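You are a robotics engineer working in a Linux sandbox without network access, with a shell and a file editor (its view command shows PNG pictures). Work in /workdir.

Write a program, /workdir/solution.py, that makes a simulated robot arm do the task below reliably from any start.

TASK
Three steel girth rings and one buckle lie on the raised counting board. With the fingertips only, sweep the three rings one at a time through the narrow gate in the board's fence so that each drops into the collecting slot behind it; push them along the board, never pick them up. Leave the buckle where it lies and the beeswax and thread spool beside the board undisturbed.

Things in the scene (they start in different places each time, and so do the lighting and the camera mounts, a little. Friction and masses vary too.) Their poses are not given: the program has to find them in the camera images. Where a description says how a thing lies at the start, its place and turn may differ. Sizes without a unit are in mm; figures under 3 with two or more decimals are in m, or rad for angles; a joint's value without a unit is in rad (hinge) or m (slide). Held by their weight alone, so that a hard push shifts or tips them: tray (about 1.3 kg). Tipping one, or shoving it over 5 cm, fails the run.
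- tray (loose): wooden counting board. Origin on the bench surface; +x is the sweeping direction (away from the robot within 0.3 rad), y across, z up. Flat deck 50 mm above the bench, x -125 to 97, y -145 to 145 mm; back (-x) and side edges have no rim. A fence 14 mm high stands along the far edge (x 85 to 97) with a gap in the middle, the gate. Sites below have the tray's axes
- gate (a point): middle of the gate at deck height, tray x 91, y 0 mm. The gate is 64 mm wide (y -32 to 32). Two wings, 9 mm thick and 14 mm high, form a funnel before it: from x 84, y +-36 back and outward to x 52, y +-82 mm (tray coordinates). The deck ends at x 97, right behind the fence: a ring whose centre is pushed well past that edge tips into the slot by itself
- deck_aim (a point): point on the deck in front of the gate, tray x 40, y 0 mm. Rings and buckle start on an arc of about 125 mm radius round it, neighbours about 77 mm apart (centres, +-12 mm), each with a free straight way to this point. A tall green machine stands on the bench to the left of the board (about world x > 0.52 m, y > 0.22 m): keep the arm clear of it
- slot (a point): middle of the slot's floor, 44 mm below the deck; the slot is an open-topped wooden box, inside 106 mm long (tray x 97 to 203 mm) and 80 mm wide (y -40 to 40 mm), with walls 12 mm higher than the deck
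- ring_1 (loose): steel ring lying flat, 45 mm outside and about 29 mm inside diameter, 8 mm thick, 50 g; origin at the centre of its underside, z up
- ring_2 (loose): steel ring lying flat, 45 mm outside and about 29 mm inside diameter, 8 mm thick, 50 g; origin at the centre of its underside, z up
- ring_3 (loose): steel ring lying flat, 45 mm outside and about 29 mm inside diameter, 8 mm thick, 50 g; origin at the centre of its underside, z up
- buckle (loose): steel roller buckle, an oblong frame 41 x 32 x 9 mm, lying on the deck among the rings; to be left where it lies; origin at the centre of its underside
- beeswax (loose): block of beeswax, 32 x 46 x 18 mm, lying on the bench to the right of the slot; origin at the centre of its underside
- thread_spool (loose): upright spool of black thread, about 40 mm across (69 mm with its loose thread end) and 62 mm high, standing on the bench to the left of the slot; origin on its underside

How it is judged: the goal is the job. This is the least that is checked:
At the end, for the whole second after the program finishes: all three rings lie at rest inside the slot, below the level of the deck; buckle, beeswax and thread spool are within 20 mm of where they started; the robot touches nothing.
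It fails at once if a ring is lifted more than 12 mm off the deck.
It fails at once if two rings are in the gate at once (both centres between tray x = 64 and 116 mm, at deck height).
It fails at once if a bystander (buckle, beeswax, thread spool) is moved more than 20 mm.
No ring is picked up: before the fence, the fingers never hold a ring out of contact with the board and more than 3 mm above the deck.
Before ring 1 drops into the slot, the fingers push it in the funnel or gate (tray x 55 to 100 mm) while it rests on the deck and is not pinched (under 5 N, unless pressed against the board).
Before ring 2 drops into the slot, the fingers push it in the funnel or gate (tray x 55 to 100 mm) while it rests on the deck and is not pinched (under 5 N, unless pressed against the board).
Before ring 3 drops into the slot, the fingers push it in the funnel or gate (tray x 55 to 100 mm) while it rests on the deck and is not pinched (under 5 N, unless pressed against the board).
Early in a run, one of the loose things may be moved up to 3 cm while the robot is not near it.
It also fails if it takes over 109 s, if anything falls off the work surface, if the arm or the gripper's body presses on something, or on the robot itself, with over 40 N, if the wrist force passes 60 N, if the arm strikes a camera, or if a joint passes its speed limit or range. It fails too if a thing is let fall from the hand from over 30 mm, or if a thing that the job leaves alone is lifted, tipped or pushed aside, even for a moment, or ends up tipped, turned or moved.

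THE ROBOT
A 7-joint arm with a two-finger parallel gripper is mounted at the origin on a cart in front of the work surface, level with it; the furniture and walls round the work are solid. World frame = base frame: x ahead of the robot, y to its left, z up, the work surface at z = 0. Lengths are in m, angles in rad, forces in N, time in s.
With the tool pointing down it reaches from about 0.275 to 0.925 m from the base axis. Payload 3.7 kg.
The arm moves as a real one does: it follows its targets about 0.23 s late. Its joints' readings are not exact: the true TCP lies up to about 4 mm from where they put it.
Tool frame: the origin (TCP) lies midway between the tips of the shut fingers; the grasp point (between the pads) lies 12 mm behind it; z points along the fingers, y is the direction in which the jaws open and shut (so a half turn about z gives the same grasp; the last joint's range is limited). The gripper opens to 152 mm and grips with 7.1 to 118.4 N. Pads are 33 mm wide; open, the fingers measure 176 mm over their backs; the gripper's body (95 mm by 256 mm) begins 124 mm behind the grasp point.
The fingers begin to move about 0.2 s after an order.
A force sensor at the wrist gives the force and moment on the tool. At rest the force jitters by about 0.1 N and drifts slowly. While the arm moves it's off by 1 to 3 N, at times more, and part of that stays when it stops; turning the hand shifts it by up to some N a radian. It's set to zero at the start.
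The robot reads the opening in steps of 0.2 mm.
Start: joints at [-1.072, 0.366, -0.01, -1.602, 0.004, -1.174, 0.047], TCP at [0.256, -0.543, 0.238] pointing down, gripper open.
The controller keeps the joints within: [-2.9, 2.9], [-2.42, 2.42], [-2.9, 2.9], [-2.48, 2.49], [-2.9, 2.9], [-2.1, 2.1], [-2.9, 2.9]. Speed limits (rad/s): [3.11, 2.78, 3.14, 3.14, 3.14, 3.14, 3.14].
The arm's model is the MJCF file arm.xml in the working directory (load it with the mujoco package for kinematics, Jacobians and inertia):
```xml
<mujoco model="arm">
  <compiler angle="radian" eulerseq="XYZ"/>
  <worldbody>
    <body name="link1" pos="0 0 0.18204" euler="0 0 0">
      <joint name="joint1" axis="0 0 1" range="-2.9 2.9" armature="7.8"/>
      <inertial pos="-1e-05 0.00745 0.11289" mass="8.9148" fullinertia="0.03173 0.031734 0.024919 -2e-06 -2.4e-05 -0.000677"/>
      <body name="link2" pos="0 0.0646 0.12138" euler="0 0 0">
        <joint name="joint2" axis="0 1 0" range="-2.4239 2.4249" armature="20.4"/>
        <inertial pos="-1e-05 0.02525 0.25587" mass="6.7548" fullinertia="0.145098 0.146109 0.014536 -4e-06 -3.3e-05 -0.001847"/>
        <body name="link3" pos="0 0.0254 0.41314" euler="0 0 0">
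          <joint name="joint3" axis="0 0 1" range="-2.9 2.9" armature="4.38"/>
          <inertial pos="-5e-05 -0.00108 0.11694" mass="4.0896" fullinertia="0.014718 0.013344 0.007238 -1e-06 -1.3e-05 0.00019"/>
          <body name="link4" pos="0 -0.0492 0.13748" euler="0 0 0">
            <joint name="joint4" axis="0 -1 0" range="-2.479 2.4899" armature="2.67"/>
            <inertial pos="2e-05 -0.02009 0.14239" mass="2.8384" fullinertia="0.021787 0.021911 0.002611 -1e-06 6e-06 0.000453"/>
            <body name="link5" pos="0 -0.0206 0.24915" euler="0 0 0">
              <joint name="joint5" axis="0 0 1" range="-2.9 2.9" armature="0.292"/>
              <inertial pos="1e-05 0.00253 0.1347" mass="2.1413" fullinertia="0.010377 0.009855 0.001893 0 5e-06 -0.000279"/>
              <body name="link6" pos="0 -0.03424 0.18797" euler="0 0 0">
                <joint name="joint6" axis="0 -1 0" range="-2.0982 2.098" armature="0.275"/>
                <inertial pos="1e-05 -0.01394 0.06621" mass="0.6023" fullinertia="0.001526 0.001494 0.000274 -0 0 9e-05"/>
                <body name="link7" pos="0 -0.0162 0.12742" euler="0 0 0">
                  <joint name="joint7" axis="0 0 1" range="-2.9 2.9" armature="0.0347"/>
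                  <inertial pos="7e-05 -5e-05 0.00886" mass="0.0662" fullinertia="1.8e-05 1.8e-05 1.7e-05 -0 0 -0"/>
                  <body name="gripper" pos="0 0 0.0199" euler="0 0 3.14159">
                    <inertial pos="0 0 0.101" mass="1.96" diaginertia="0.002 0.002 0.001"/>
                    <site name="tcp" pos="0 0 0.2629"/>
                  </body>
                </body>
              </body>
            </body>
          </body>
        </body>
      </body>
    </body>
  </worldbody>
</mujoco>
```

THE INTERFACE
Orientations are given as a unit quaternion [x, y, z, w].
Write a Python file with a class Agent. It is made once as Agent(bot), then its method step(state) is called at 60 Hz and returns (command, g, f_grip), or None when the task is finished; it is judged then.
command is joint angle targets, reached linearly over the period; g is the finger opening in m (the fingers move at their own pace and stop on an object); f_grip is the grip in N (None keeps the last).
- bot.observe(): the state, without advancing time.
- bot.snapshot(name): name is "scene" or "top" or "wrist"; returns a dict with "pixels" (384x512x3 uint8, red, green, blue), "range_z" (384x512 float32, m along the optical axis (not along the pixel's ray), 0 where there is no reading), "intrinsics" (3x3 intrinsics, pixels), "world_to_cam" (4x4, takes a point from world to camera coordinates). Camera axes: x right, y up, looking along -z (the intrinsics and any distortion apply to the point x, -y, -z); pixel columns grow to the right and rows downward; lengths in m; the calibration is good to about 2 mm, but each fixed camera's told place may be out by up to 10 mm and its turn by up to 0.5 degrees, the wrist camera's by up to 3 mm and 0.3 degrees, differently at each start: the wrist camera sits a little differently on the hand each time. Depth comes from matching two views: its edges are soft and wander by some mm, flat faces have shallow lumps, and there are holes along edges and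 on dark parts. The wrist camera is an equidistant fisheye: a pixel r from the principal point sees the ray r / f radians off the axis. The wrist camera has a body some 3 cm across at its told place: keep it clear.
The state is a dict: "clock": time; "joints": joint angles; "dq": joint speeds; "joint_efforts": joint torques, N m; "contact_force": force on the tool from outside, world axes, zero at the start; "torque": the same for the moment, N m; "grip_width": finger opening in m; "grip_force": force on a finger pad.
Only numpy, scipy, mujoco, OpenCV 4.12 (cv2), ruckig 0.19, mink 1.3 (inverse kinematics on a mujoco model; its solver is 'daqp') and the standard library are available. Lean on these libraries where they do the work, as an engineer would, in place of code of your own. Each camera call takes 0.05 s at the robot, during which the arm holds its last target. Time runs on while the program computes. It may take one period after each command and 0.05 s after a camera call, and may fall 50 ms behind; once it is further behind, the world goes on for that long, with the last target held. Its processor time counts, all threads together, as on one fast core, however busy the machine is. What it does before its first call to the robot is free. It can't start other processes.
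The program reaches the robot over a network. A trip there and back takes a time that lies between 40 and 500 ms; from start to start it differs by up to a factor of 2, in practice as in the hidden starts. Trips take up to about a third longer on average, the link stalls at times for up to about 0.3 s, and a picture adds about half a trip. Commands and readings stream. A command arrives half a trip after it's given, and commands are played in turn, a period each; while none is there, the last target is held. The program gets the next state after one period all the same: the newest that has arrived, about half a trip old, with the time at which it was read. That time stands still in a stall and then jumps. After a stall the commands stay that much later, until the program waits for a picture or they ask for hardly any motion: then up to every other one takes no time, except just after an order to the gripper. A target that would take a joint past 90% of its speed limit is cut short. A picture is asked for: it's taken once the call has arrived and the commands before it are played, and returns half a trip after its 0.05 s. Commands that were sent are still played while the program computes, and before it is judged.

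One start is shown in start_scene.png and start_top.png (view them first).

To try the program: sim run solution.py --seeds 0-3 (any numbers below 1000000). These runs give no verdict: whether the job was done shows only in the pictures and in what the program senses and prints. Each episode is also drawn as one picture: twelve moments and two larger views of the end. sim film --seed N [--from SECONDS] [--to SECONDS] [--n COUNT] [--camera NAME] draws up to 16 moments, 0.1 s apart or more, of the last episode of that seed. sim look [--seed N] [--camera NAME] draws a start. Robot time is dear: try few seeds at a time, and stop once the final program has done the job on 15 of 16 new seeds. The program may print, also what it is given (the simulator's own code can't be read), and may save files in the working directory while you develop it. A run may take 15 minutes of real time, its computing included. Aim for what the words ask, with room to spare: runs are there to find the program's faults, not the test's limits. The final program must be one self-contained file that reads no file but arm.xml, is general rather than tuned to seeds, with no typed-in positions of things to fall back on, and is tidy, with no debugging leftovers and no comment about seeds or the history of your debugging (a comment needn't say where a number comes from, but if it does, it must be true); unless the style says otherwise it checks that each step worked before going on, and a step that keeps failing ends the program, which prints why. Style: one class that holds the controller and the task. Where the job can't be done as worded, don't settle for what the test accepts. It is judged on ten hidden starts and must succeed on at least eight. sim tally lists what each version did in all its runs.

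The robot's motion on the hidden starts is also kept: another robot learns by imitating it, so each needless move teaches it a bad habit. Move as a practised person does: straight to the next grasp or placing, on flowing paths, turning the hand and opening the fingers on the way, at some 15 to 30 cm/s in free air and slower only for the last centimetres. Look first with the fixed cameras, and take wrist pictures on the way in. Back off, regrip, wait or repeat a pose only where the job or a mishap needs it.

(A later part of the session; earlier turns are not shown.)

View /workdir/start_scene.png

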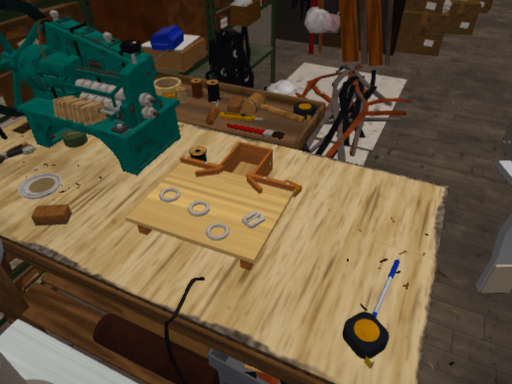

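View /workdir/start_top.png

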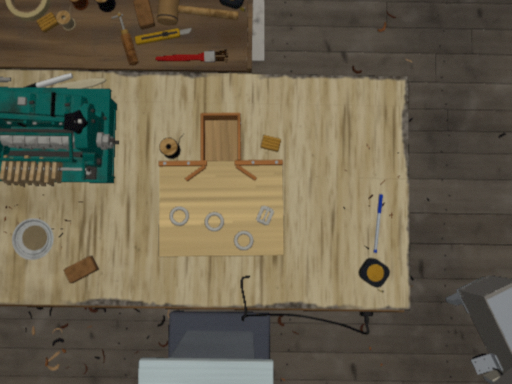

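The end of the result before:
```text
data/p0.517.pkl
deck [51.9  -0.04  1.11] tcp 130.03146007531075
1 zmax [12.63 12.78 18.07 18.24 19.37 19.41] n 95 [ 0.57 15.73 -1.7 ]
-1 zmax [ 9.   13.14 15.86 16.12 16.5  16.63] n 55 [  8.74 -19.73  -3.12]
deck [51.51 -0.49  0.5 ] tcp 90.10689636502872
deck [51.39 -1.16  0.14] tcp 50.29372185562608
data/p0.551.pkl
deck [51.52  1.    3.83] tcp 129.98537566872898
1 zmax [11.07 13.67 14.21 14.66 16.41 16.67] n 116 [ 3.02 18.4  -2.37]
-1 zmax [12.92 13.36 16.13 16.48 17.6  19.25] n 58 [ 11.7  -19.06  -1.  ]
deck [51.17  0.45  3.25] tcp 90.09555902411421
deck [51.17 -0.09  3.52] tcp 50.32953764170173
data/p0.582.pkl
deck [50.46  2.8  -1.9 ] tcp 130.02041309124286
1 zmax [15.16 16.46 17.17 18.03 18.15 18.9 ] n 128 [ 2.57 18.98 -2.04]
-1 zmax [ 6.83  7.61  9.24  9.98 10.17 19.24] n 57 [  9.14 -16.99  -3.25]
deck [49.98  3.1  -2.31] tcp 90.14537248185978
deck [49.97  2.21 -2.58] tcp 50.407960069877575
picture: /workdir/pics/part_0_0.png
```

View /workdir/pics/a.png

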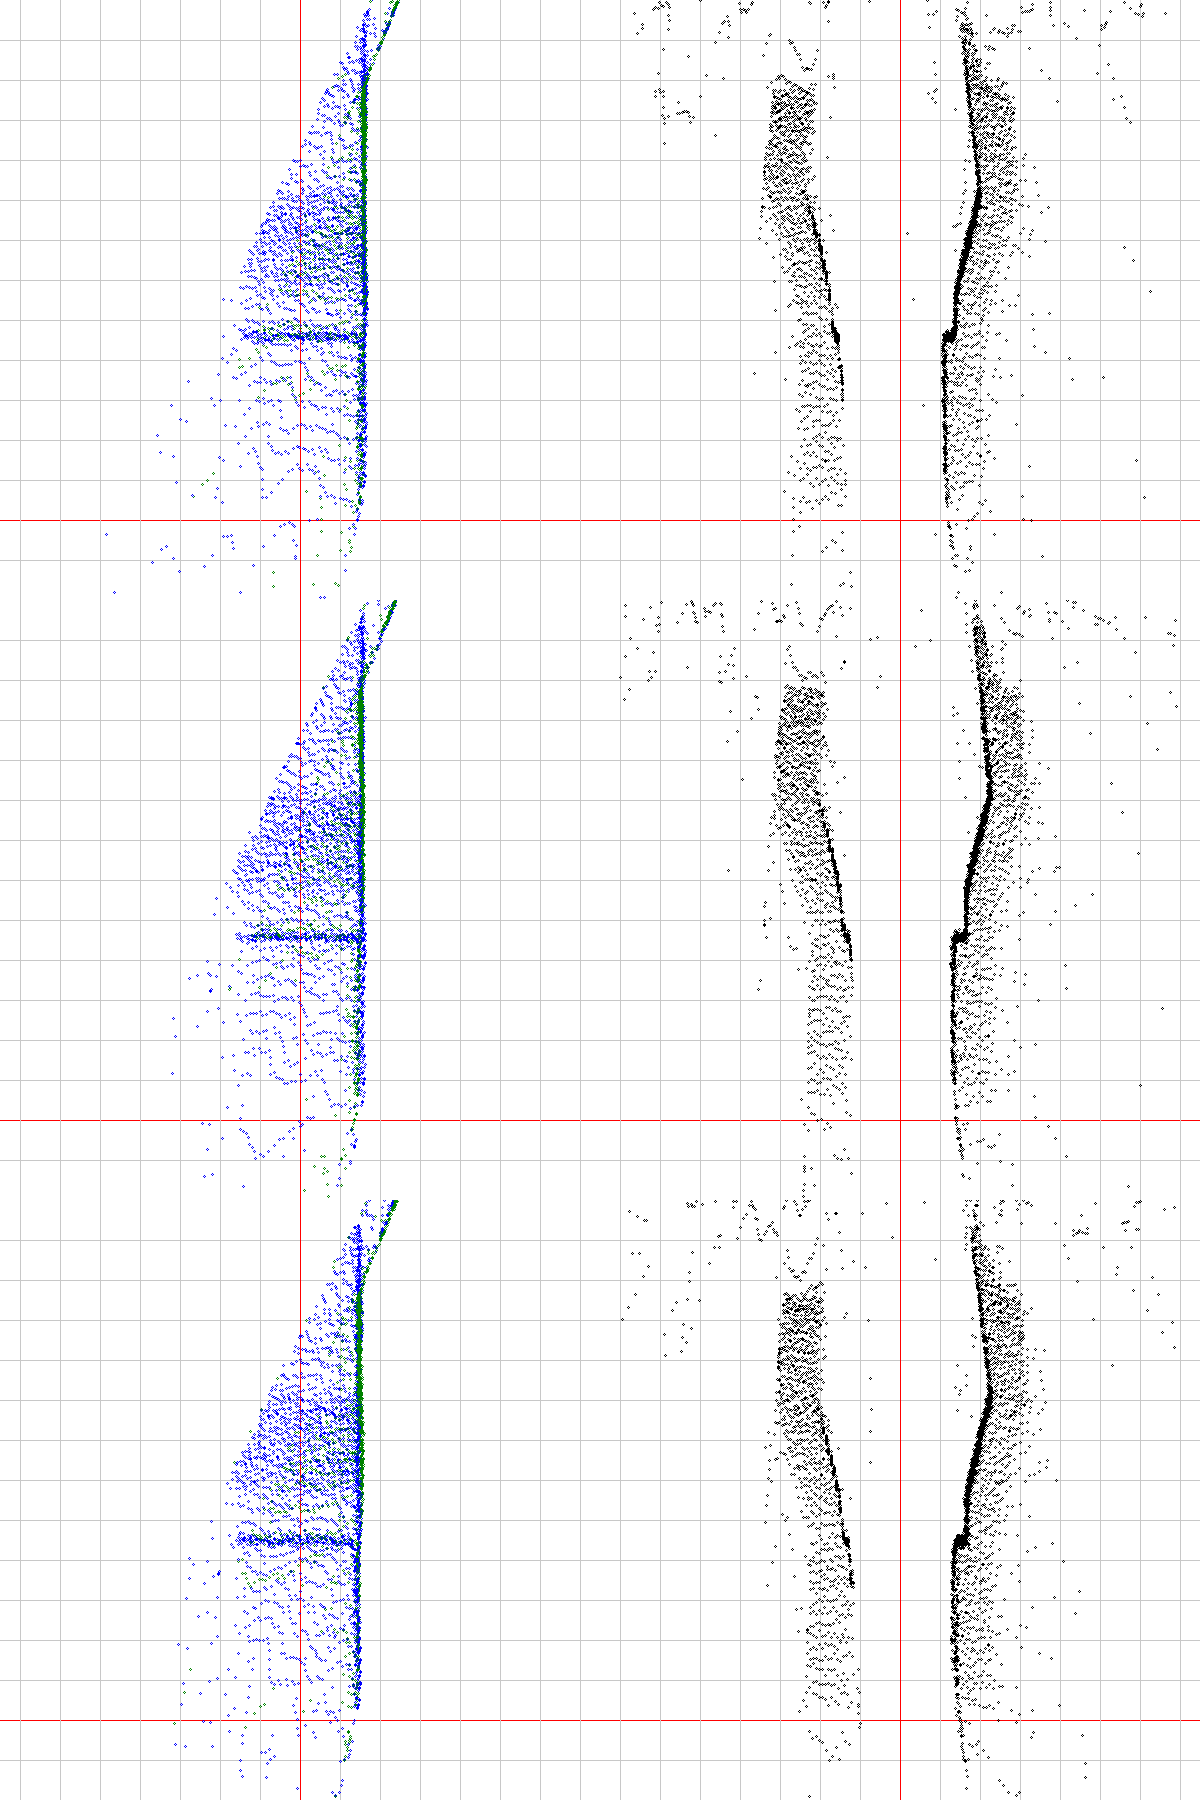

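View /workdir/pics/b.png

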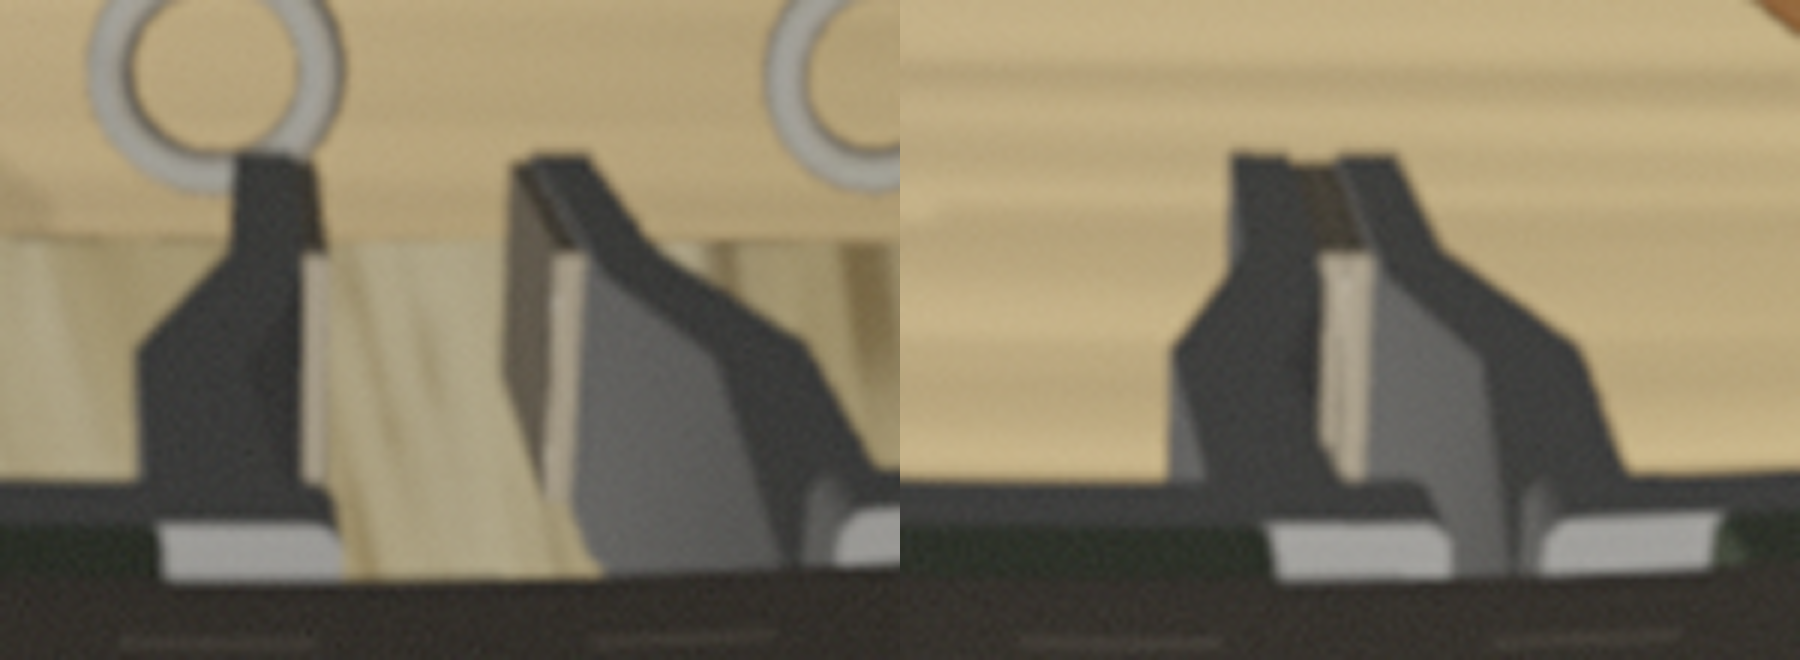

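```bash
cd /workdir; rm -f pics/look*; for s in $(seq 10 39); do sim look --seed $s --camera top; done | awk '{print $2}' > l.txt; python -c "
import cv2,numpy as np
I=[cv2.imread(l.strip()) for l in open('l.txt')];print(I[0].shape)
I=[i[60:310,50:380] for i in I]
cv2.imwrite('pics/a.png',np.vstack([np.hstack(I[k:k+6]) for k in range(0,30,6)]))"
```

View /workdir/pics/a.png

```text
(384, 512, 3)
```

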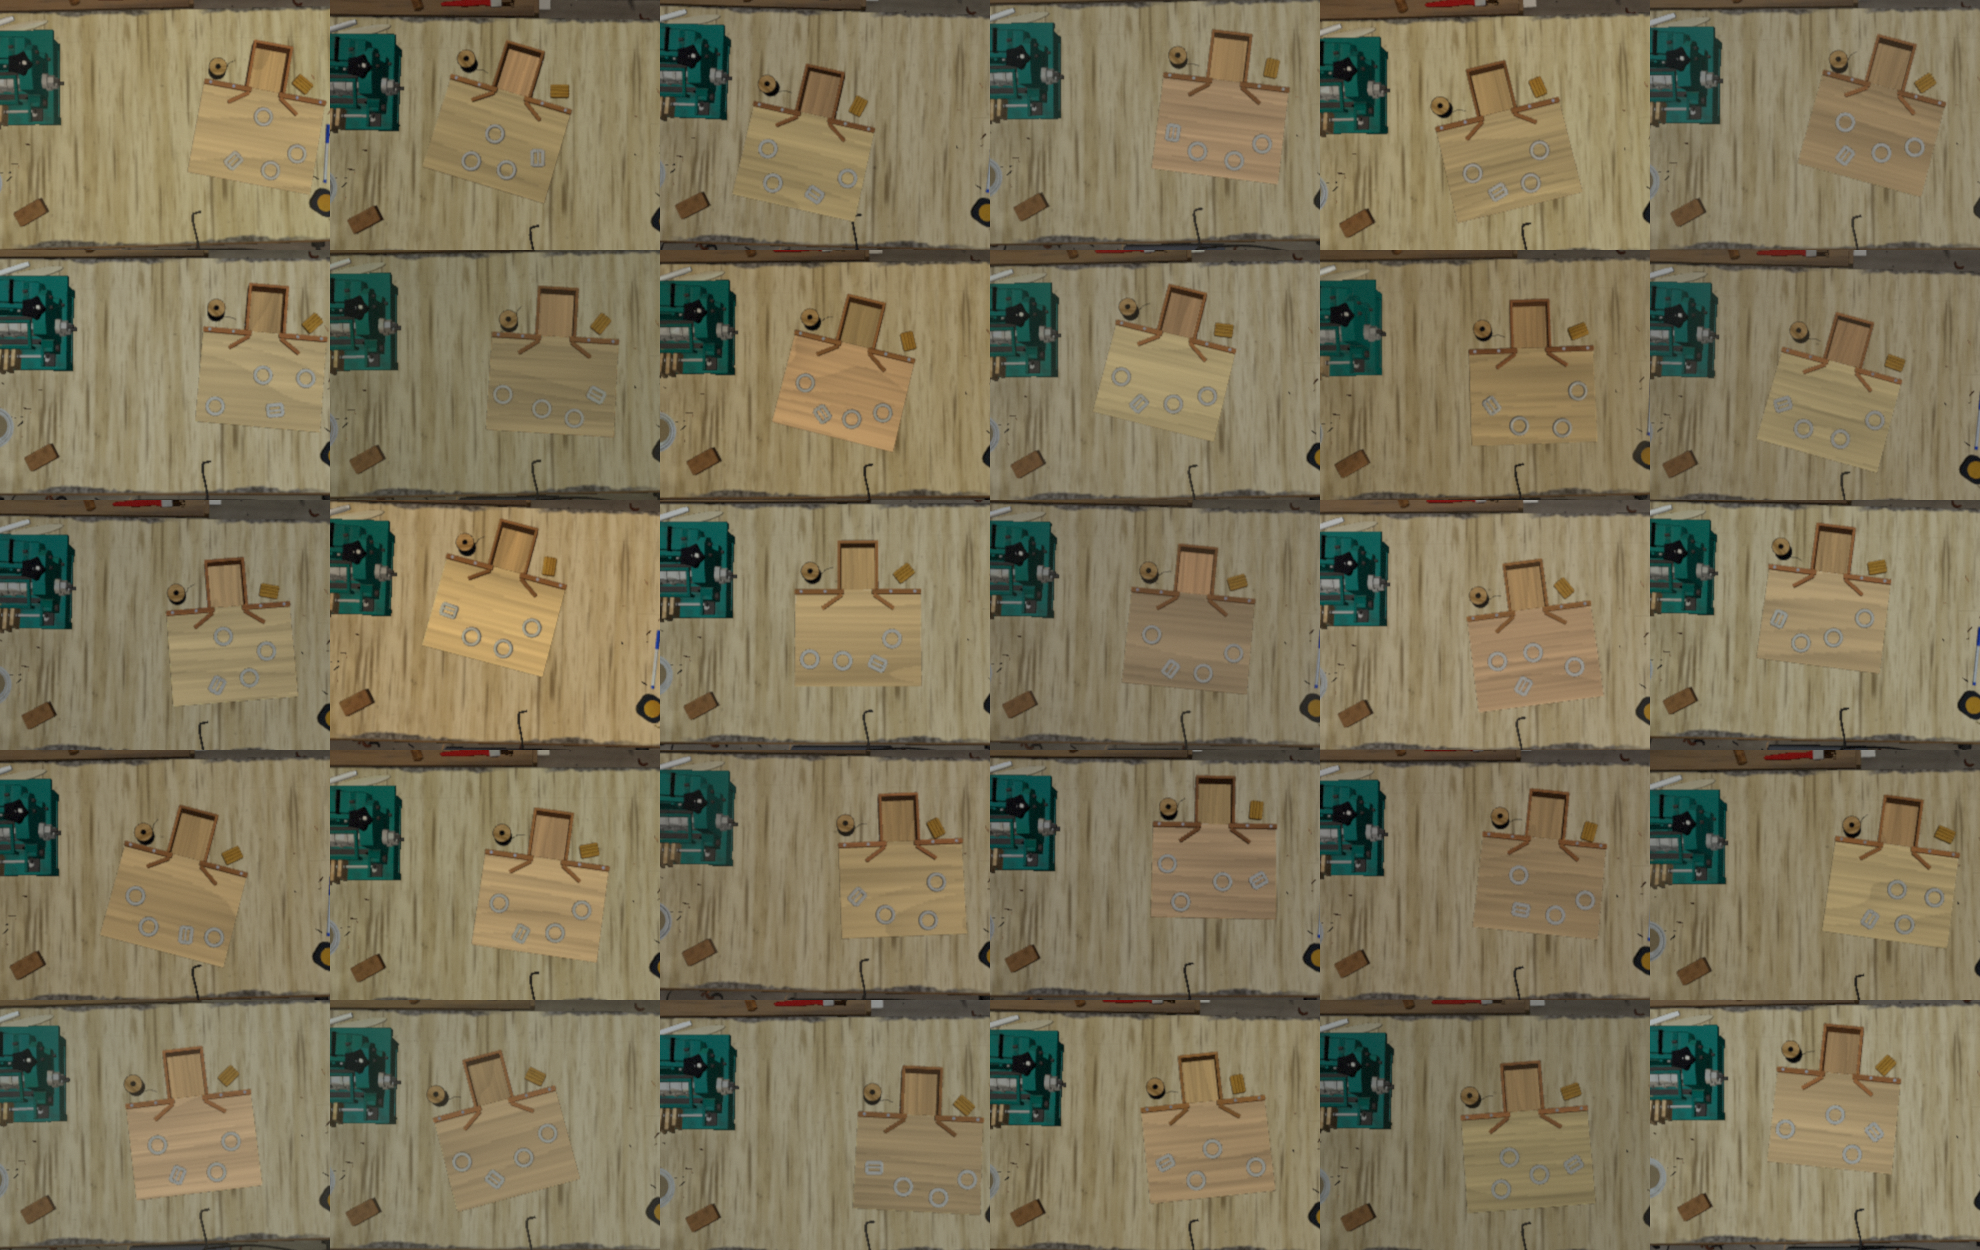

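```bash
cd /workdir; cat > solution.py <<'E'
"""Sweep three rings, one at a time, through the gate of a counting board.

The fingers stay a little apart, so that their front edges cradle a ring from
behind, and skim just above the deck. A hand pose is (x, y, z, yaw) of the TCP
with the tool pointing down; yaw is the direction in which the hand pushes.
"""
import cv2
import mink
import mujoco
import numpy as np
import ruckig
from scipy.ndimage import map_coordinates
from scipy.optimize import least_squares
from scipy.spatial import cKDTree

DT = 1 / 60

# Board and rings, in the tray's frame (m).
DECK_Z = 0.050
DECK_BACK, DECK_FRONT, DECK_SIDE = -0.125, 0.097, 0.145
RING_R = 0.0225
RING_COUNT = 3
STRAIGHT_X = 0.080      # from here on a ring runs straight through the gate
RELEASE_X = 0.118       # a sweep carries the ring's centre to here
MAP_N = 480             # maps of the board: 1 mm cells, rows along x, origin in the middle

# Hand (m). The camera mount and the pad's ledge were measured in wrist pictures.
OPENING = 0.024
GRIP = 20.0
FINGER_HALF, FINGER_THICK = 0.0165, 0.012
CRADLE = FINGER_HALF + np.sqrt(RING_R**2 - (OPENING / 2) ** 2)   # TCP to cradled ring's centre
BODY_HALF = (0.0475, 0.128)
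BODY_CLEAR_Z = 0.165    # things lower than this pass under the gripper's body
LEDGE_Z = -0.0447       # upper end of the pads along the tool's z
CAMERA_POS = np.array([0.0749, -0.0205, -0.2435])
CAMERA_ROT = np.array([[0, 0.9785, 0.2063], [1, 0, 0], [0, 0.2063, -0.9785]])

# Motion.
SKIM = 0.003            # fingertips above the deck while sweeping
LEAD_IN = 0.010         # free run before the fingers meet the ring
LOOK_HEIGHT = 0.080
TRAVEL = (0.30, 0.8, 4.0)       # speed, acceleration, jerk
DESCENT = (0.20, 0.6, 3.0)
SWEEP = (0.11, 0.5, 3.0)
TURN_RADIUS = 0.12      # path length counted per radian of yaw
BLEND = 0.2             # overlap of successive moves (s)
FORCE_LIMIT = 10.0
MAX_MISHAPS = 3


class Agent:
    def __init__(self, bot):
        self.bot = bot
        model = mujoco.MjModel.from_xml_path("arm.xml")
        self.arm = mink.Configuration(model)
        self.tcp_task = mink.FrameTask("tcp", "site", 1.0, 1.0)
        self.elbow_task = mink.PostureTask(model, [0, 0, 0.02, 0, 0, 0, 0])
        self.elbow_task.set_target(np.zeros(7))
        self.build_board_model()

        self.steel = np.zeros((MAP_N, MAP_N), np.float32)   # 1 where steel was last seen on the deck
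        self.tray = None        # x, y, yaw of the board
        self.deck_z = DECK_Z
        self.skim = SKIM
        self.machine = None     # search tree of the machine's tall points

        self.state = bot.observe()
        self.arm.update(self.state["joints"])
        tcp = self.arm.get_transform_frame_to_world("tcp", "site").as_matrix()
        self.pose = np.r_[tcp[:3, 3], np.arctan2(tcp[1, 0], tcp[0, 0])]
        self.task = self.run()

    def step(self, state):
        self.state = state
        try:
            return next(self.task, None)
        except RuntimeError as reason:
            print(f"Stopped: {reason}")
            return None

    # ------------------------------------------------------------------ task

    def run(self):
        self.look("top")
        rings = self.find_rings()
        ring, path = self.plan(rings, strict=False) if rings else (None, None)
        yield from self.follow(self.timed(self.line(self.pose, self.survey_pose(path)), TRAVEL))
        self.look("wrist")
        rings = self.find_rings()
        if len(rings) != RING_COUNT:
            raise RuntimeError(f"{len(rings)} rings found on the deck instead of {RING_COUNT}")

        mishaps = 0
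        while rings:
            ring, path = self.plan(rings, prefer=ring)
            rest = [other for other in rings if other is not ring]
            self.steel[self.disc(ring, RING_R + 0.004)] = 0
            ring, next_path = self.plan(rest, strict=False) if rest else (None, None)
            yield from self.sweep(path, next_path)

            self.look("wrist")
            if not rest:
                self.look("scene")
            rings = self.find_rings()
            if len(rings) > len(rest):
                mishaps += 1
                print("A ring is still on the deck after its sweep.")
                if mishaps >= MAX_MISHAPS:
                    raise RuntimeError("a ring keeps failing to go through the gate")
                if not rest:
                    ring, path = self.plan(rings, strict=False)
                    yield from self.follow(self.timed(self.line(self.pose, self.look_pose(path)), TRAVEL))
                    self.look("wrist")
                    rings = self.find_rings()
        print("Done: the three rings are in the slot.")

    def sweep(self, path, next_path):
        """Come down behind a ring, push it along its path and rise towards the next one."""
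        stroke = self.to_world(path, self.skim)
        start, end = stroke[0], stroke[-1]
        if next_path is None:
            goal = self.to_world(path[-1:], LOOK_HEIGHT)[0]
        else:
            goal = self.look_pose(next_path)
        down = self.timed(self.bezier([self.pose, self.at_height(start, self.pose[2]), start]), DESCENT)
        along = self.timed(stroke, SWEEP)
        up = self.timed(self.bezier([end, self.at_height(end, goal[2]), goal]), TRAVEL)
        poses = self.blend(self.blend(down, along), up)

        rest_force = self.state["contact_force"].copy()
        for i, pose in enumerate(poses):
            force = self.state["contact_force"] - rest_force
            if np.linalg.norm(force) > FORCE_LIMIT and len(down) // 2 < i < len(down) + len(along):
                print(f"The fingers met {np.linalg.norm(force):.0f} N: lifting to look again.")
                if force[2] > np.linalg.norm(force[:2]):
                    self.skim = min(self.skim + 0.001, SKIM + 0.002)
                back = poses[max(i - 30, 0)]
                lift = self.line(self.pose, self.at_height(back, goal[2]))
                yield from self.follow(self.timed(lift, DESCENT))
                return
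            yield self.command(pose)

    def survey_pose(self, path):
        """Pose on the way in from which the wrist camera sees the whole deck."""
        _, y, yaw = (0, 0, 0) if path is None else path[0]
        return self.to_world(np.array([[DECK_BACK, np.clip(y, -0.08, 0.08), yaw / 2]]), LOOK_HEIGHT)[0]

    def look_pose(self, path):
        """Pose above the start of a sweep, with the ring and the gate in view."""
        return self.to_world(path[:1], LOOK_HEIGHT)[0]

    # -------------------------------------------------------------- planning

    def plan(self, rings, prefer=None, strict=True):
        """Choose the ring to sweep next; return it and the hand's path (x, y, yaw on the tray)."""
        clutter = self.steel > 0.5
        for ring in rings:
            clutter[self.disc(ring, RING_R + 0.004)] = False
        clutter = cv2.morphologyEx(clutter.astype(np.uint8), cv2.MORPH_OPEN, np.ones((2, 2)))
        buckle_distance = self.distance_map(clutter)
        options = []
        for ring in rings:
            others = [other for other in rings if other is not ring]
            cost, safe, path = self.best_path(ring, others, buckle_distance)
            if prefer is not None and np.linalg.norm(ring - prefer) < 0.035:
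                cost -= 0.15
            options.append((not safe, cost, ring, path))
        unsafe, _, ring, path = min(options, key=lambda option: option[:2])
        if unsafe and strict:
            raise RuntimeError("no ring has a way to the gate that clears the buckle, fence and machine")
        return ring, path

    def best_path(self, ring, others, buckle_distance):
        """Rate a fan of curves from the ring to the gate; return cost, safety and path of the best."""
        mouth = np.array([max(STRAIGHT_X, ring[0] + 0.02), 0.0])
        release = np.array([max(RELEASE_X, mouth[0] + 0.005), 0.0])
        span = np.linalg.norm(mouth - ring)
        yaw0, out, into = (g.reshape(-1, 1) for g in np.meshgrid(
            np.radians(np.arange(-105, 106, 7.5)), [0.2, 0.4, 0.6], [0.2, 0.35]))
        ahead = np.hstack([np.cos(yaw0), np.sin(yaw0)])
        ones = np.ones_like(yaw0)
        curve = self.bezier([ones * ring, ring + span * out * ahead, mouth - span * into * [1, 0], ones * mouth])
        centre = np.concatenate([[ring - LEAD_IN * ahead], curve, [ones * release]])    # sample, curve, xy
        tangent = np.gradient(centre, axis=0)
        yaw = np.unwrap(np.arctan2(tangent[..., 1], tangent[..., 0]), axis=0)

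        def on_hand(x, y):
            c, s = np.cos(yaw), np.sin(yaw)
            return centre + np.stack([c * (x - CRADLE) - s * y, s * (x - CRADLE) + c * y], -1)

        side = OPENING / 2 + FINGER_THICK
        fingers = np.array([on_hand(x, y) for x in (-FINGER_HALF, 0, FINGER_HALF) for y in (-side, 0, side)])
        carried = np.concatenate([centre[1:2], centre[1:]])

        def gaps(distance):
            return distance(carried) - RING_R, distance(fingers).min(0)

        def shortfall(gap, wanted):
            lack = np.clip(1 - gap / wanted, 0, None) ** 2
            return lack.max(0) + lack.mean(0)

        buckle_ring, buckle_hand = gaps(lambda p: self.sample(buckle_distance, p))
        fence_ring, fence_hand = gaps(lambda p: self.sample(self.fence_distance, p))
        corners = np.array([on_hand(x, BODY_HALF[1])[::4] for x in (-BODY_HALF[0], 0, BODY_HALF[0])])
        corners = np.concatenate([corners, on_hand(BODY_HALF[0], BODY_HALF[1])[None, -1:].repeat(3, 0)], 1)
        machine_gap = self.machine.query(self.tray[:2] + corners @ self.rotation(self.tray[2]).T,
                                         distance_upper_bound=0.04)[0].min(0)
        run = np.linalg.norm(np.diff(centre, axis=0), axis=-1)
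        turn = np.abs(np.diff(yaw, axis=0))
        cost = (run.sum(0) + 0.02 * turn.sum(0) + 0.001 * (turn**2 / (run + 1e-4)).sum(0)
                + 0.6 * (shortfall(buckle_ring, 0.018) + shortfall(buckle_hand, 0.018))
                + 0.3 * (shortfall(fence_ring, 0.009) + shortfall(fence_hand, 0.008))
                + 0.3 * shortfall(machine_gap, 0.04))
        for other in others:
            cost += 0.3 * sum(shortfall(gap, 0.012) for gap in
                              gaps(lambda p: np.linalg.norm(p - other, axis=-1) - RING_R))
        on_deck = (carried[..., 0] > DECK_BACK) & (np.abs(carried[..., 1]) < DECK_SIDE)
        safe = ((buckle_ring.min(0) > np.minimum(0.003, buckle_ring[0] - 0.001))
                & (buckle_hand.min(0) > 0.003) & (fence_hand.min(0) > 0.001)
                & (machine_gap.min(0) > 0.006) & on_deck.all(0))
        best = np.lexsort((cost, ~safe))[0]
        return cost[best], safe[best], np.c_[on_hand(0, 0)[:, best], yaw[:, best]]

    # ------------------------------------------------------------ perception

    def build_board_model(self):
        """Draw the board's height map, and the templates used to find the board and the rings."""
        axis = (np.arange(MAP_N, dtype=np.float32) - (MAP_N - 1) / 2) / 1000
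        self.cells = np.stack(np.meshgrid(axis, axis, indexing="ij"), -1)
        x, y = self.cells[..., 0], np.abs(self.cells[..., 1])
        deck = (x > DECK_BACK) & (x < DECK_FRONT) & (y < DECK_SIDE)
        along, across = np.moveaxis(np.stack([x - 0.084, y - 0.036], -1)
                                    @ self.rotation(np.arctan2(0.046, -0.032)), -1, 0)
        wings = (along > 0) & (along < 0.056) & (np.abs(across) < 0.0045)
        height = np.zeros((MAP_N, MAP_N), np.float32)
        height[(x > DECK_FRONT) & (x < 0.210) & (y < 0.047)] = DECK_Z + 0.012
        height[(x > DECK_FRONT) & (x < 0.203) & (y < 0.040)] = DECK_Z - 0.044
        height[deck] = DECK_Z
        height[wings | (deck & (x > 0.085) & (y > 0.032))] = DECK_Z + 0.014
        self.board = cv2.GaussianBlur(height, (0, 0), 2)
        self.fence_distance = self.distance_map(height > DECK_Z + 0.005)
        self.open_deck = ((x > DECK_BACK - 0.02) & (x < DECK_FRONT + 0.02) & (y < DECK_SIDE + 0.02)
                          & (self.fence_distance > 0.004) & ((x < 0.085) | (y < 0.032)))

        n = MAP_N // 4
        raised = cv2.resize(np.float32(height > 0.03), (n, n), interpolation=cv2.INTER_AREA)
        outline = 2 * raised - cv2.dilate(raised, np.ones((11, 11)))
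        self.outlines = [(yaw, cv2.warpAffine(outline, cv2.getRotationMatrix2D(
            ((n - 1) / 2, (n - 1) / 2), np.degrees(yaw), 1), (n, n))) for yaw in np.linspace(-0.42, 0.42, 13)]

        r = np.hypot(*np.mgrid[-24:25, -24:25])
        rim, hole = (r > 15.5) & (r < 21.5), r < 11
        self.ring_template = np.float32(rim / rim.sum() - hole / hole.sum())

    def look(self, camera):
        """Take a picture and bring the board's pose and the map of the steel on it up to date."""
        shot = self.bot.snapshot(camera)
        wrist = camera == "wrist"
        local = self.unproject(shot, wrist)
        valid = shot["range_z"] > 0
        cam_to_world = np.linalg.inv(shot["world_to_cam"])
        points = local @ cam_to_world[:3, :3].T + cam_to_world[:3, 3]
        if camera == "top":
            tall = points[valid & (points[..., 2] > BODY_CLEAR_Z) & (points[..., 0] > 0.45) & (points[..., 1] > 0.1)]
            self.machine = cKDTree(tall[:, :2])
        if wrist:
            tool_rot = cam_to_world[:3, :3] @ CAMERA_ROT.T
            tcp = cam_to_world[:3, 3] - tool_rot @ CAMERA_POS
            in_tool = local @ CAMERA_ROT.T + CAMERA_POS
            error = tool_rot @ self.camera_error(in_tool[valid])
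            valid &= in_tool[..., 2] > 0.02

        tray = self.find_board(points[::2, ::2][valid[::2, ::2]])
        plane = self.fit_deck(points[::2, ::2][valid[::2, ::2]], tray)
        height = points[..., 2] - points[..., :2] @ plane[:2] - plane[2]
        if wrist:
            self.tray = tray - np.r_[error[:2], 0]
            self.deck_z = tcp[:2] @ plane[:2] + plane[2] - error[2]
            self.view = (self.to_tray(points[valid][:, :2], tray), height[valid])
        elif self.tray is None:
            self.tray = tray

        xy = tray[:2] + self.cells[self.open_deck] @ self.rotation(tray[2]).T
        u, v = self.project(shot, np.c_[xy, xy @ plane[:2] + plane[2] + 0.006], wrist)

        def at_cells(image):
            return map_coordinates(image, [v, u], order=1)

        height = cv2.medianBlur(np.where(valid, height, 1).astype(np.float32), 3)
        seen = at_cells(cv2.erode(np.float32(height < 0.02), np.ones((3, 3)))) > 0.99
        if wrist:
            steel = at_cells(height) / 0.006
        else:
            rgb = shot["pixels"].astype(np.float32)
            warmth = at_cells((rgb[..., 0] - rgb[..., 2]) / (rgb.sum(-1) + 1))
            wood, grey = np.percentile(warmth[seen], [40, 0.5])
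            steel = (wood - warmth) / max(wood - grey, 0.5 * wood)
        self.steel[self.open_deck] = np.where(seen, np.clip(steel, 0, 1), self.steel[self.open_deck])

    def camera_error(self, points):
        """How far the wrist camera sees the fingers from where they are, in the tool's frame."""
        x, y, z = points.T
        half = self.state["grip_width"] / 2
        near = (np.abs(x) < 0.011) & (np.abs(y - half) < 0.008)
        face = near & (z > LEDGE_Z + 0.008) & (z < -0.012)
        if face.sum() < 20:
            raise RuntimeError("the wrist camera cannot see the finger pad")
        dy = np.median(y[face]) - half
        ledge = (np.abs(x) < 0.011) & (np.abs(np.abs(y - dy) - half - 0.0015) < 0.0012) & (np.abs(z - LEDGE_Z) < 0.006)
        if ledge.sum() < 10:
            raise RuntimeError("the wrist camera cannot see the ends of the finger pads")
        return np.array([0, dy, np.median(z[ledge]) - LEDGE_Z])

    def find_board(self, points):
        """Board's x, y, yaw: match its outline, then fit its height map to the points."""
        corner, cell, shape = np.array([0.15, -0.60]), 0.004, (200, 260)
        points = points[(points[:, 2] > -0.03) & (points[:, 2] < 0.085)]
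        index = ((points[:, :2] - corner) / cell).astype(int)
        inside = ((index >= 0) & (index < shape)).all(1)
        grid = np.zeros(shape, np.float32)
        grid[tuple(index[inside].T)] = np.where(points[inside, 2] > 0.03, 1, -1)
        matches = []
        for yaw, outline in self.outlines:
            _, score, _, (col, row) = cv2.minMaxLoc(cv2.matchTemplate(grid, outline, cv2.TM_CCORR))
            matches.append((score, *(corner + (np.array([row, col]) + len(outline) / 2) * cell), yaw))
        guess = np.array(max(matches)[1:])

        local = self.to_tray(points[:, :2], guess)
        points = points[(local[:, 0] > -0.145) & (local[:, 0] < 0.23) & (np.abs(local[:, 1]) < 0.165)]
        points = points[::len(points) // 6000 + 1]
        if len(points) < 500:
            raise RuntimeError("the board is not in view")

        def misfit(p):
            local = self.to_tray(points[:, :2], p)
            return points[:, 2] - p[3] - local @ p[4:] - self.sample(self.board, local)

        fit = least_squares(misfit, np.r_[guess, 0, 0, 0], loss="soft_l1", f_scale=0.003,
                            x_scale=[1, 1, 8, 1, 8, 8], max_nfev=12, ftol=1e-4)
        if np.median(np.abs(fit.fun)) > 0.006:
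            raise RuntimeError("the board was not recognised in the picture")
        return fit.x[:3]

    def fit_deck(self, points, tray):
        """Plane z = a x + b y + c through the bare deck."""
        x, y = self.to_tray(points[:, :2], tray).T
        points = points[(x > DECK_BACK + 0.01) & (x < 0.08) & (np.abs(y) < DECK_SIDE - 0.01)]
        basis = np.c_[points[:, :2], np.ones(len(points))]
        plane = np.array([0, 0, np.median(points[:, 2])])
        for _ in range(3):
            off = np.abs(points[:, 2] - basis @ plane)
            bare = off < 3 * np.median(off)
            plane = np.linalg.lstsq(basis[bare], points[bare, 2], rcond=None)[0]
        return plane

    def find_rings(self):
        """Centres of the rings in the steel map; the buckle's bar keeps it from matching."""
        score = cv2.filter2D(self.steel, -1, self.ring_template)
        rings = []
        while score.max() > 0.5:
            peak = self.cells[np.unravel_index(score.argmax(), score.shape)]
            top = self.disc(peak, 0.006) & (score > 0.85 * score.max())
            rings.append(self.cells[top].mean(0).astype(float))
            score[self.disc(peak, 0.035)] = 0
        return rings

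    @staticmethod
    def unproject(shot, fisheye):
        k, depth = shot["intrinsics"], shot["range_z"]
        v, u = np.indices(depth.shape, np.float32)
        x, y = (u - float(k[0, 2])) / float(k[0, 0]), (v - float(k[1, 2])) / float(k[1, 1])
        angle = np.hypot(x, y) + 1e-9
        scale = depth * np.tan(angle) / angle if fisheye else depth
        return np.stack([x * scale, -y * scale, -depth], -1)

    @staticmethod
    def project(shot, points, fisheye):
        k, t = shot["intrinsics"], shot["world_to_cam"]
        x, y, z = (points @ t[:3, :3].T + t[:3, 3]).T
        r = np.hypot(x, y) + 1e-9
        scale = np.arctan2(r, -z) / r if fisheye else -1 / z
        return k[0, 2] + k[0, 0] * x * scale, k[1, 2] - k[1, 1] * y * scale

    # -------------------------------------------------------------- geometry

    @staticmethod
    def rotation(angle):
        c, s = np.cos(angle), np.sin(angle)
        return np.array([[c, -s], [s, c]])

    def to_tray(self, xy, tray):
        return (xy - tray[:2]) @ self.rotation(tray[2])

    def to_world(self, path, height):
        """Hand poses for a path on the tray, at a height above the deck."""
        xy = self.tray[:2] + path[:, :2] @ self.rotation(self.tray[2]).T
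        return np.c_[xy, np.full(len(path), self.deck_z + height), path[:, 2] + self.tray[2]]

    def disc(self, centre, radius):
        return np.hypot(self.cells[..., 0] - np.float32(centre[0]), self.cells[..., 1] - np.float32(centre[1])) < radius

    @staticmethod
    def distance_map(mask):
        return np.minimum(cv2.distanceTransform(np.uint8(mask == 0), cv2.DIST_L2, 5) / 1000, 1)

    @staticmethod
    def sample(board_map, xy):
        return map_coordinates(board_map, np.moveaxis(xy * 1000 + (MAP_N - 1) / 2, -1, 0),
                               output=float, order=1, mode="nearest")

    @staticmethod
    def at_height(pose, z):
        return np.r_[pose[:2], z, pose[3]]

    @staticmethod
    def line(start, end):
        return np.array([start, end])

    @staticmethod
    def bezier(controls, samples=40):
        points = np.array(controls, float)[:, None]
        u = np.linspace(0, 1, samples).reshape(-1, *[1] * (points.ndim - 2))
        while len(points) > 1:
            points = points[:-1] * (1 - u) + points[1:] * u
        return points[0]

    # ---------------------------------------------------------------- motion

    @staticmethod
    def timed(path, limits):
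        """Poses, one per period, that run along a path from rest to rest."""
        steps = np.linalg.norm(np.diff(path, axis=0) * [1, 1, 1, TURN_RADIUS], axis=1)
        distance = np.r_[0, np.cumsum(steps + 1e-9)]
        request, profile = ruckig.InputParameter(1), ruckig.Trajectory(1)
        request.target_position = [distance[-1]]
        request.max_velocity, request.max_acceleration, request.max_jerk = ([limit] for limit in limits)
        ruckig.Ruckig(1).calculate(request, profile)
        progress = [profile.at_time(min(t, profile.duration))[0][0]
                    for t in np.arange(0, profile.duration + DT, DT)]
        return np.column_stack([np.interp(progress, distance, column) for column in path.T])

    @staticmethod
    def blend(first, second):
        """Start the second move shortly before the first has ended."""
        overlap = min(round(BLEND / DT), len(first), len(second))
        poses = np.vstack([first, np.tile(first[-1], (len(second) - overlap, 1))])
        poses[-len(second):] += second - second[0]
        return poses

    def follow(self, poses):
        for pose in poses:
            yield self.command(pose)

    def command(self, pose):
        c, s = np.cos(pose[3]), np.sin(pose[3])
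        rotation = mink.SO3.from_matrix(np.array([[c, s, 0], [s, -c, 0], [0, 0, -1]]))
        self.tcp_task.set_target(mink.SE3.from_rotation_and_translation(rotation, pose[:3]))
        velocity = mink.solve_ik(self.arm, [self.tcp_task, self.elbow_task], DT, "daqp", 1e-6)
        self.arm.integrate_inplace(velocity, DT)
        self.pose = pose
        return self.arm.q.copy(), OPENING, GRIP
E
cat > off.py <<'E'
import pickle,glob,time,numpy as np,cv2
import solution as S
np.set_printoptions(precision=4,suppress=True,linewidth=160)
class B:
    def observe(s): return s.st
    def snapshot(s,n): return s.d[n]
ims=[]
def show(a,name):
    t=time.process_time();a.look(name);t1=time.process_time();r=a.find_rings();ring,path=a.plan(r) if r else (None,[]);t2=time.process_time()
    sc=cv2.filter2D(a.steel,-1,a.ring_template);v=[]
    for i in range(4):
        v.append(sc.max());sc[a.disc(a.cells[np.unravel_index(sc.argmax(),sc.shape)],.035)]=0
    print(name,a.tray,round(a.deck_z,4),np.array(r).ravel(),np.array(v).round(2),round(t1-t,2),round(t2-t1,2))
    im=np.dstack([a.steel*255,a.steel*255,np.maximum(a.steel*255,(a.fence_distance==0)*200)]).astype('u1')
    for p in path: cv2.circle(im,(int(p[1]*1000+240),int(p[0]*1000+240)),1,(0,255,0))
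    ims.append(im[80:380,70:410][::-1,::-1])
cv2.setNumThreads(1)
for f in sorted(glob.glob('data/c*')):
    b=B();b.d=pickle.load(open(f,'rb'));b.st=b.d['st'];a=S.Agent(b);show(a,'top');show(a,'scene')
st=b.st
for f in sorted(glob.glob('data/p*')):
    d=pickle.load(open(f,'rb'));b.st=st;a=S.Agent(b);b.d={'top':d['top']};show(a,'top')
    for i in(0,1,2):
        b.d['wrist']=d['pics'][i];a.state=d['pics'][i]['st'];show(a,'wrist')
cv2.imwrite('pics/a.png',np.vstack([np.hstack(ims[k:k+4]) for k in range(0,20,4)]))
E
OMP_NUM_THREADS=1 python off.py
```

View /workdir/pics/a.png

```text
top [ 0.5819 -0.0894 -0.2465] 0.05 [-0.0931 -0.0862 -0.094   0.034  -0.0467 -0.0195] [0.88 0.88 0.88 0.31] 0.24 0.14
scene [ 0.5819 -0.0894 -0.2465] 0.05 [-0.1056 -0.1014 -0.1104  0.0183 -0.0612 -0.0331] [0.89 0.87 0.86 0.3 ] 0.17 0.18
top [ 0.4991 -0.1258  0.0481] 0.05 [-0.0222 -0.0965 -0.0815 -0.0388  0.0045 -0.0019] [0.91 0.91 0.9  0.29] 0.23 0.14
scene [ 0.4991 -0.1258  0.0481] 0.05 [-0.1021 -0.0409 -0.0429 -0.0982 -0.0169 -0.0034] [0.95 0.95 0.93 0.33] 0.17 0.13
top [ 0.5508 -0.1704 -0.2987] 0.05 [-0.0372 -0.1078 -0.061  -0.0305 -0.0799  0.0448] [0.92 0.92 0.9  0.28] 0.23 0.15
scene [ 0.5508 -0.1704 -0.2987] 0.05 [-0.049  -0.1183 -0.0768 -0.0421 -0.0991  0.0321] [0.94 0.93 0.92 0.34] 0.18 0.15
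top [0.5171 0.0677 0.2634] 0.05 [-0.0297  0.0855 -0.0824 -0.0384 -0.0879  0.0295] [0.88 0.88 0.87 0.33] 0.25 0.16
scene [0.5171 0.0677 0.2634] 0.05 [] [0.41 0.31 0.29 0.22] 0.2 0.06
top [0.5171 0.0677 0.2634] 0.05 [-0.0297  0.0855 -0.0824 -0.0384 -0.0879  0.0295] [0.88 0.88 0.87 0.33] 0.2 0.14
wrist [0.5249 0.0513 0.2629] 0.0502 [-0.0863  0.0323 -0.0271  0.0875 -0.081  -0.0355] [0.98 0.98 0.97 0.38] 0.28 0.16
wrist [0.5252 0.0515 0.2616] 0.0503 [-0.028   0.0875 -0.0869  0.0322 -0.0812 -0.0355] [0.98 0.97 0.97 0.36] 0.19 0.15
wrist [0.5252 0.0521 0.2607] 0.0501 [-0.0279  0.0872 -0.0869  0.0322 -0.0812 -0.0355] [0.97 0.97 0.97 0.36] 0.28 0.15
top [ 0.5508 -0.1704 -0.2987] 0.05 [-0.0372 -0.1078 -0.061  -0.0305 -0.0799  0.0448] [0.92 0.92 0.9  0.28] 0.19 0.16
wrist [ 0.5465 -0.1729 -0.2958] 0.05 [-0.0371 -0.1081 -0.0602 -0.0311 -0.079   0.0446] [0.98 0.97 0.97 0.27] 0.22 0.16
wrist [ 0.5465 -0.1724 -0.2973] 0.0502 [-0.0366 -0.1089 -0.06   -0.0315 -0.079   0.044 ] [0.98 0.98 0.97 0.28] 0.23 0.16
wrist [ 0.5463 -0.1723 -0.2984] 0.0501 [-0.0363 -0.1088 -0.06   -0.0315 -0.079   0.044 ] [0.99 0.98 0.97 0.28] 0.23 0.16
top [ 0.5819 -0.0894 -0.2465] 0.05 [-0.0931 -0.0862 -0.094   0.034  -0.0467 -0.0195] [0.88 0.88 0.88 0.31] 0.2 0.12
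wrist [ 0.5734 -0.0958 -0.2575] 0.0501 [-0.0451 -0.0191 -0.093   0.0343 -0.091  -0.0853] [0.99 0.97 0.95 0.35] 0.21 0.15
wrist [ 0.5735 -0.096  -0.2576] 0.0498 [-0.0452 -0.0185 -0.0913 -0.085  -0.093   0.0347] [0.98 0.97 0.97 0.35] 0.21 0.16
wrist [ 0.5733 -0.0951 -0.2568] 0.0501 [-0.0452 -0.0185 -0.0913 -0.085  -0.093   0.0347] [0.99 0.97 0.97 0.35] 0.24 0.16
```

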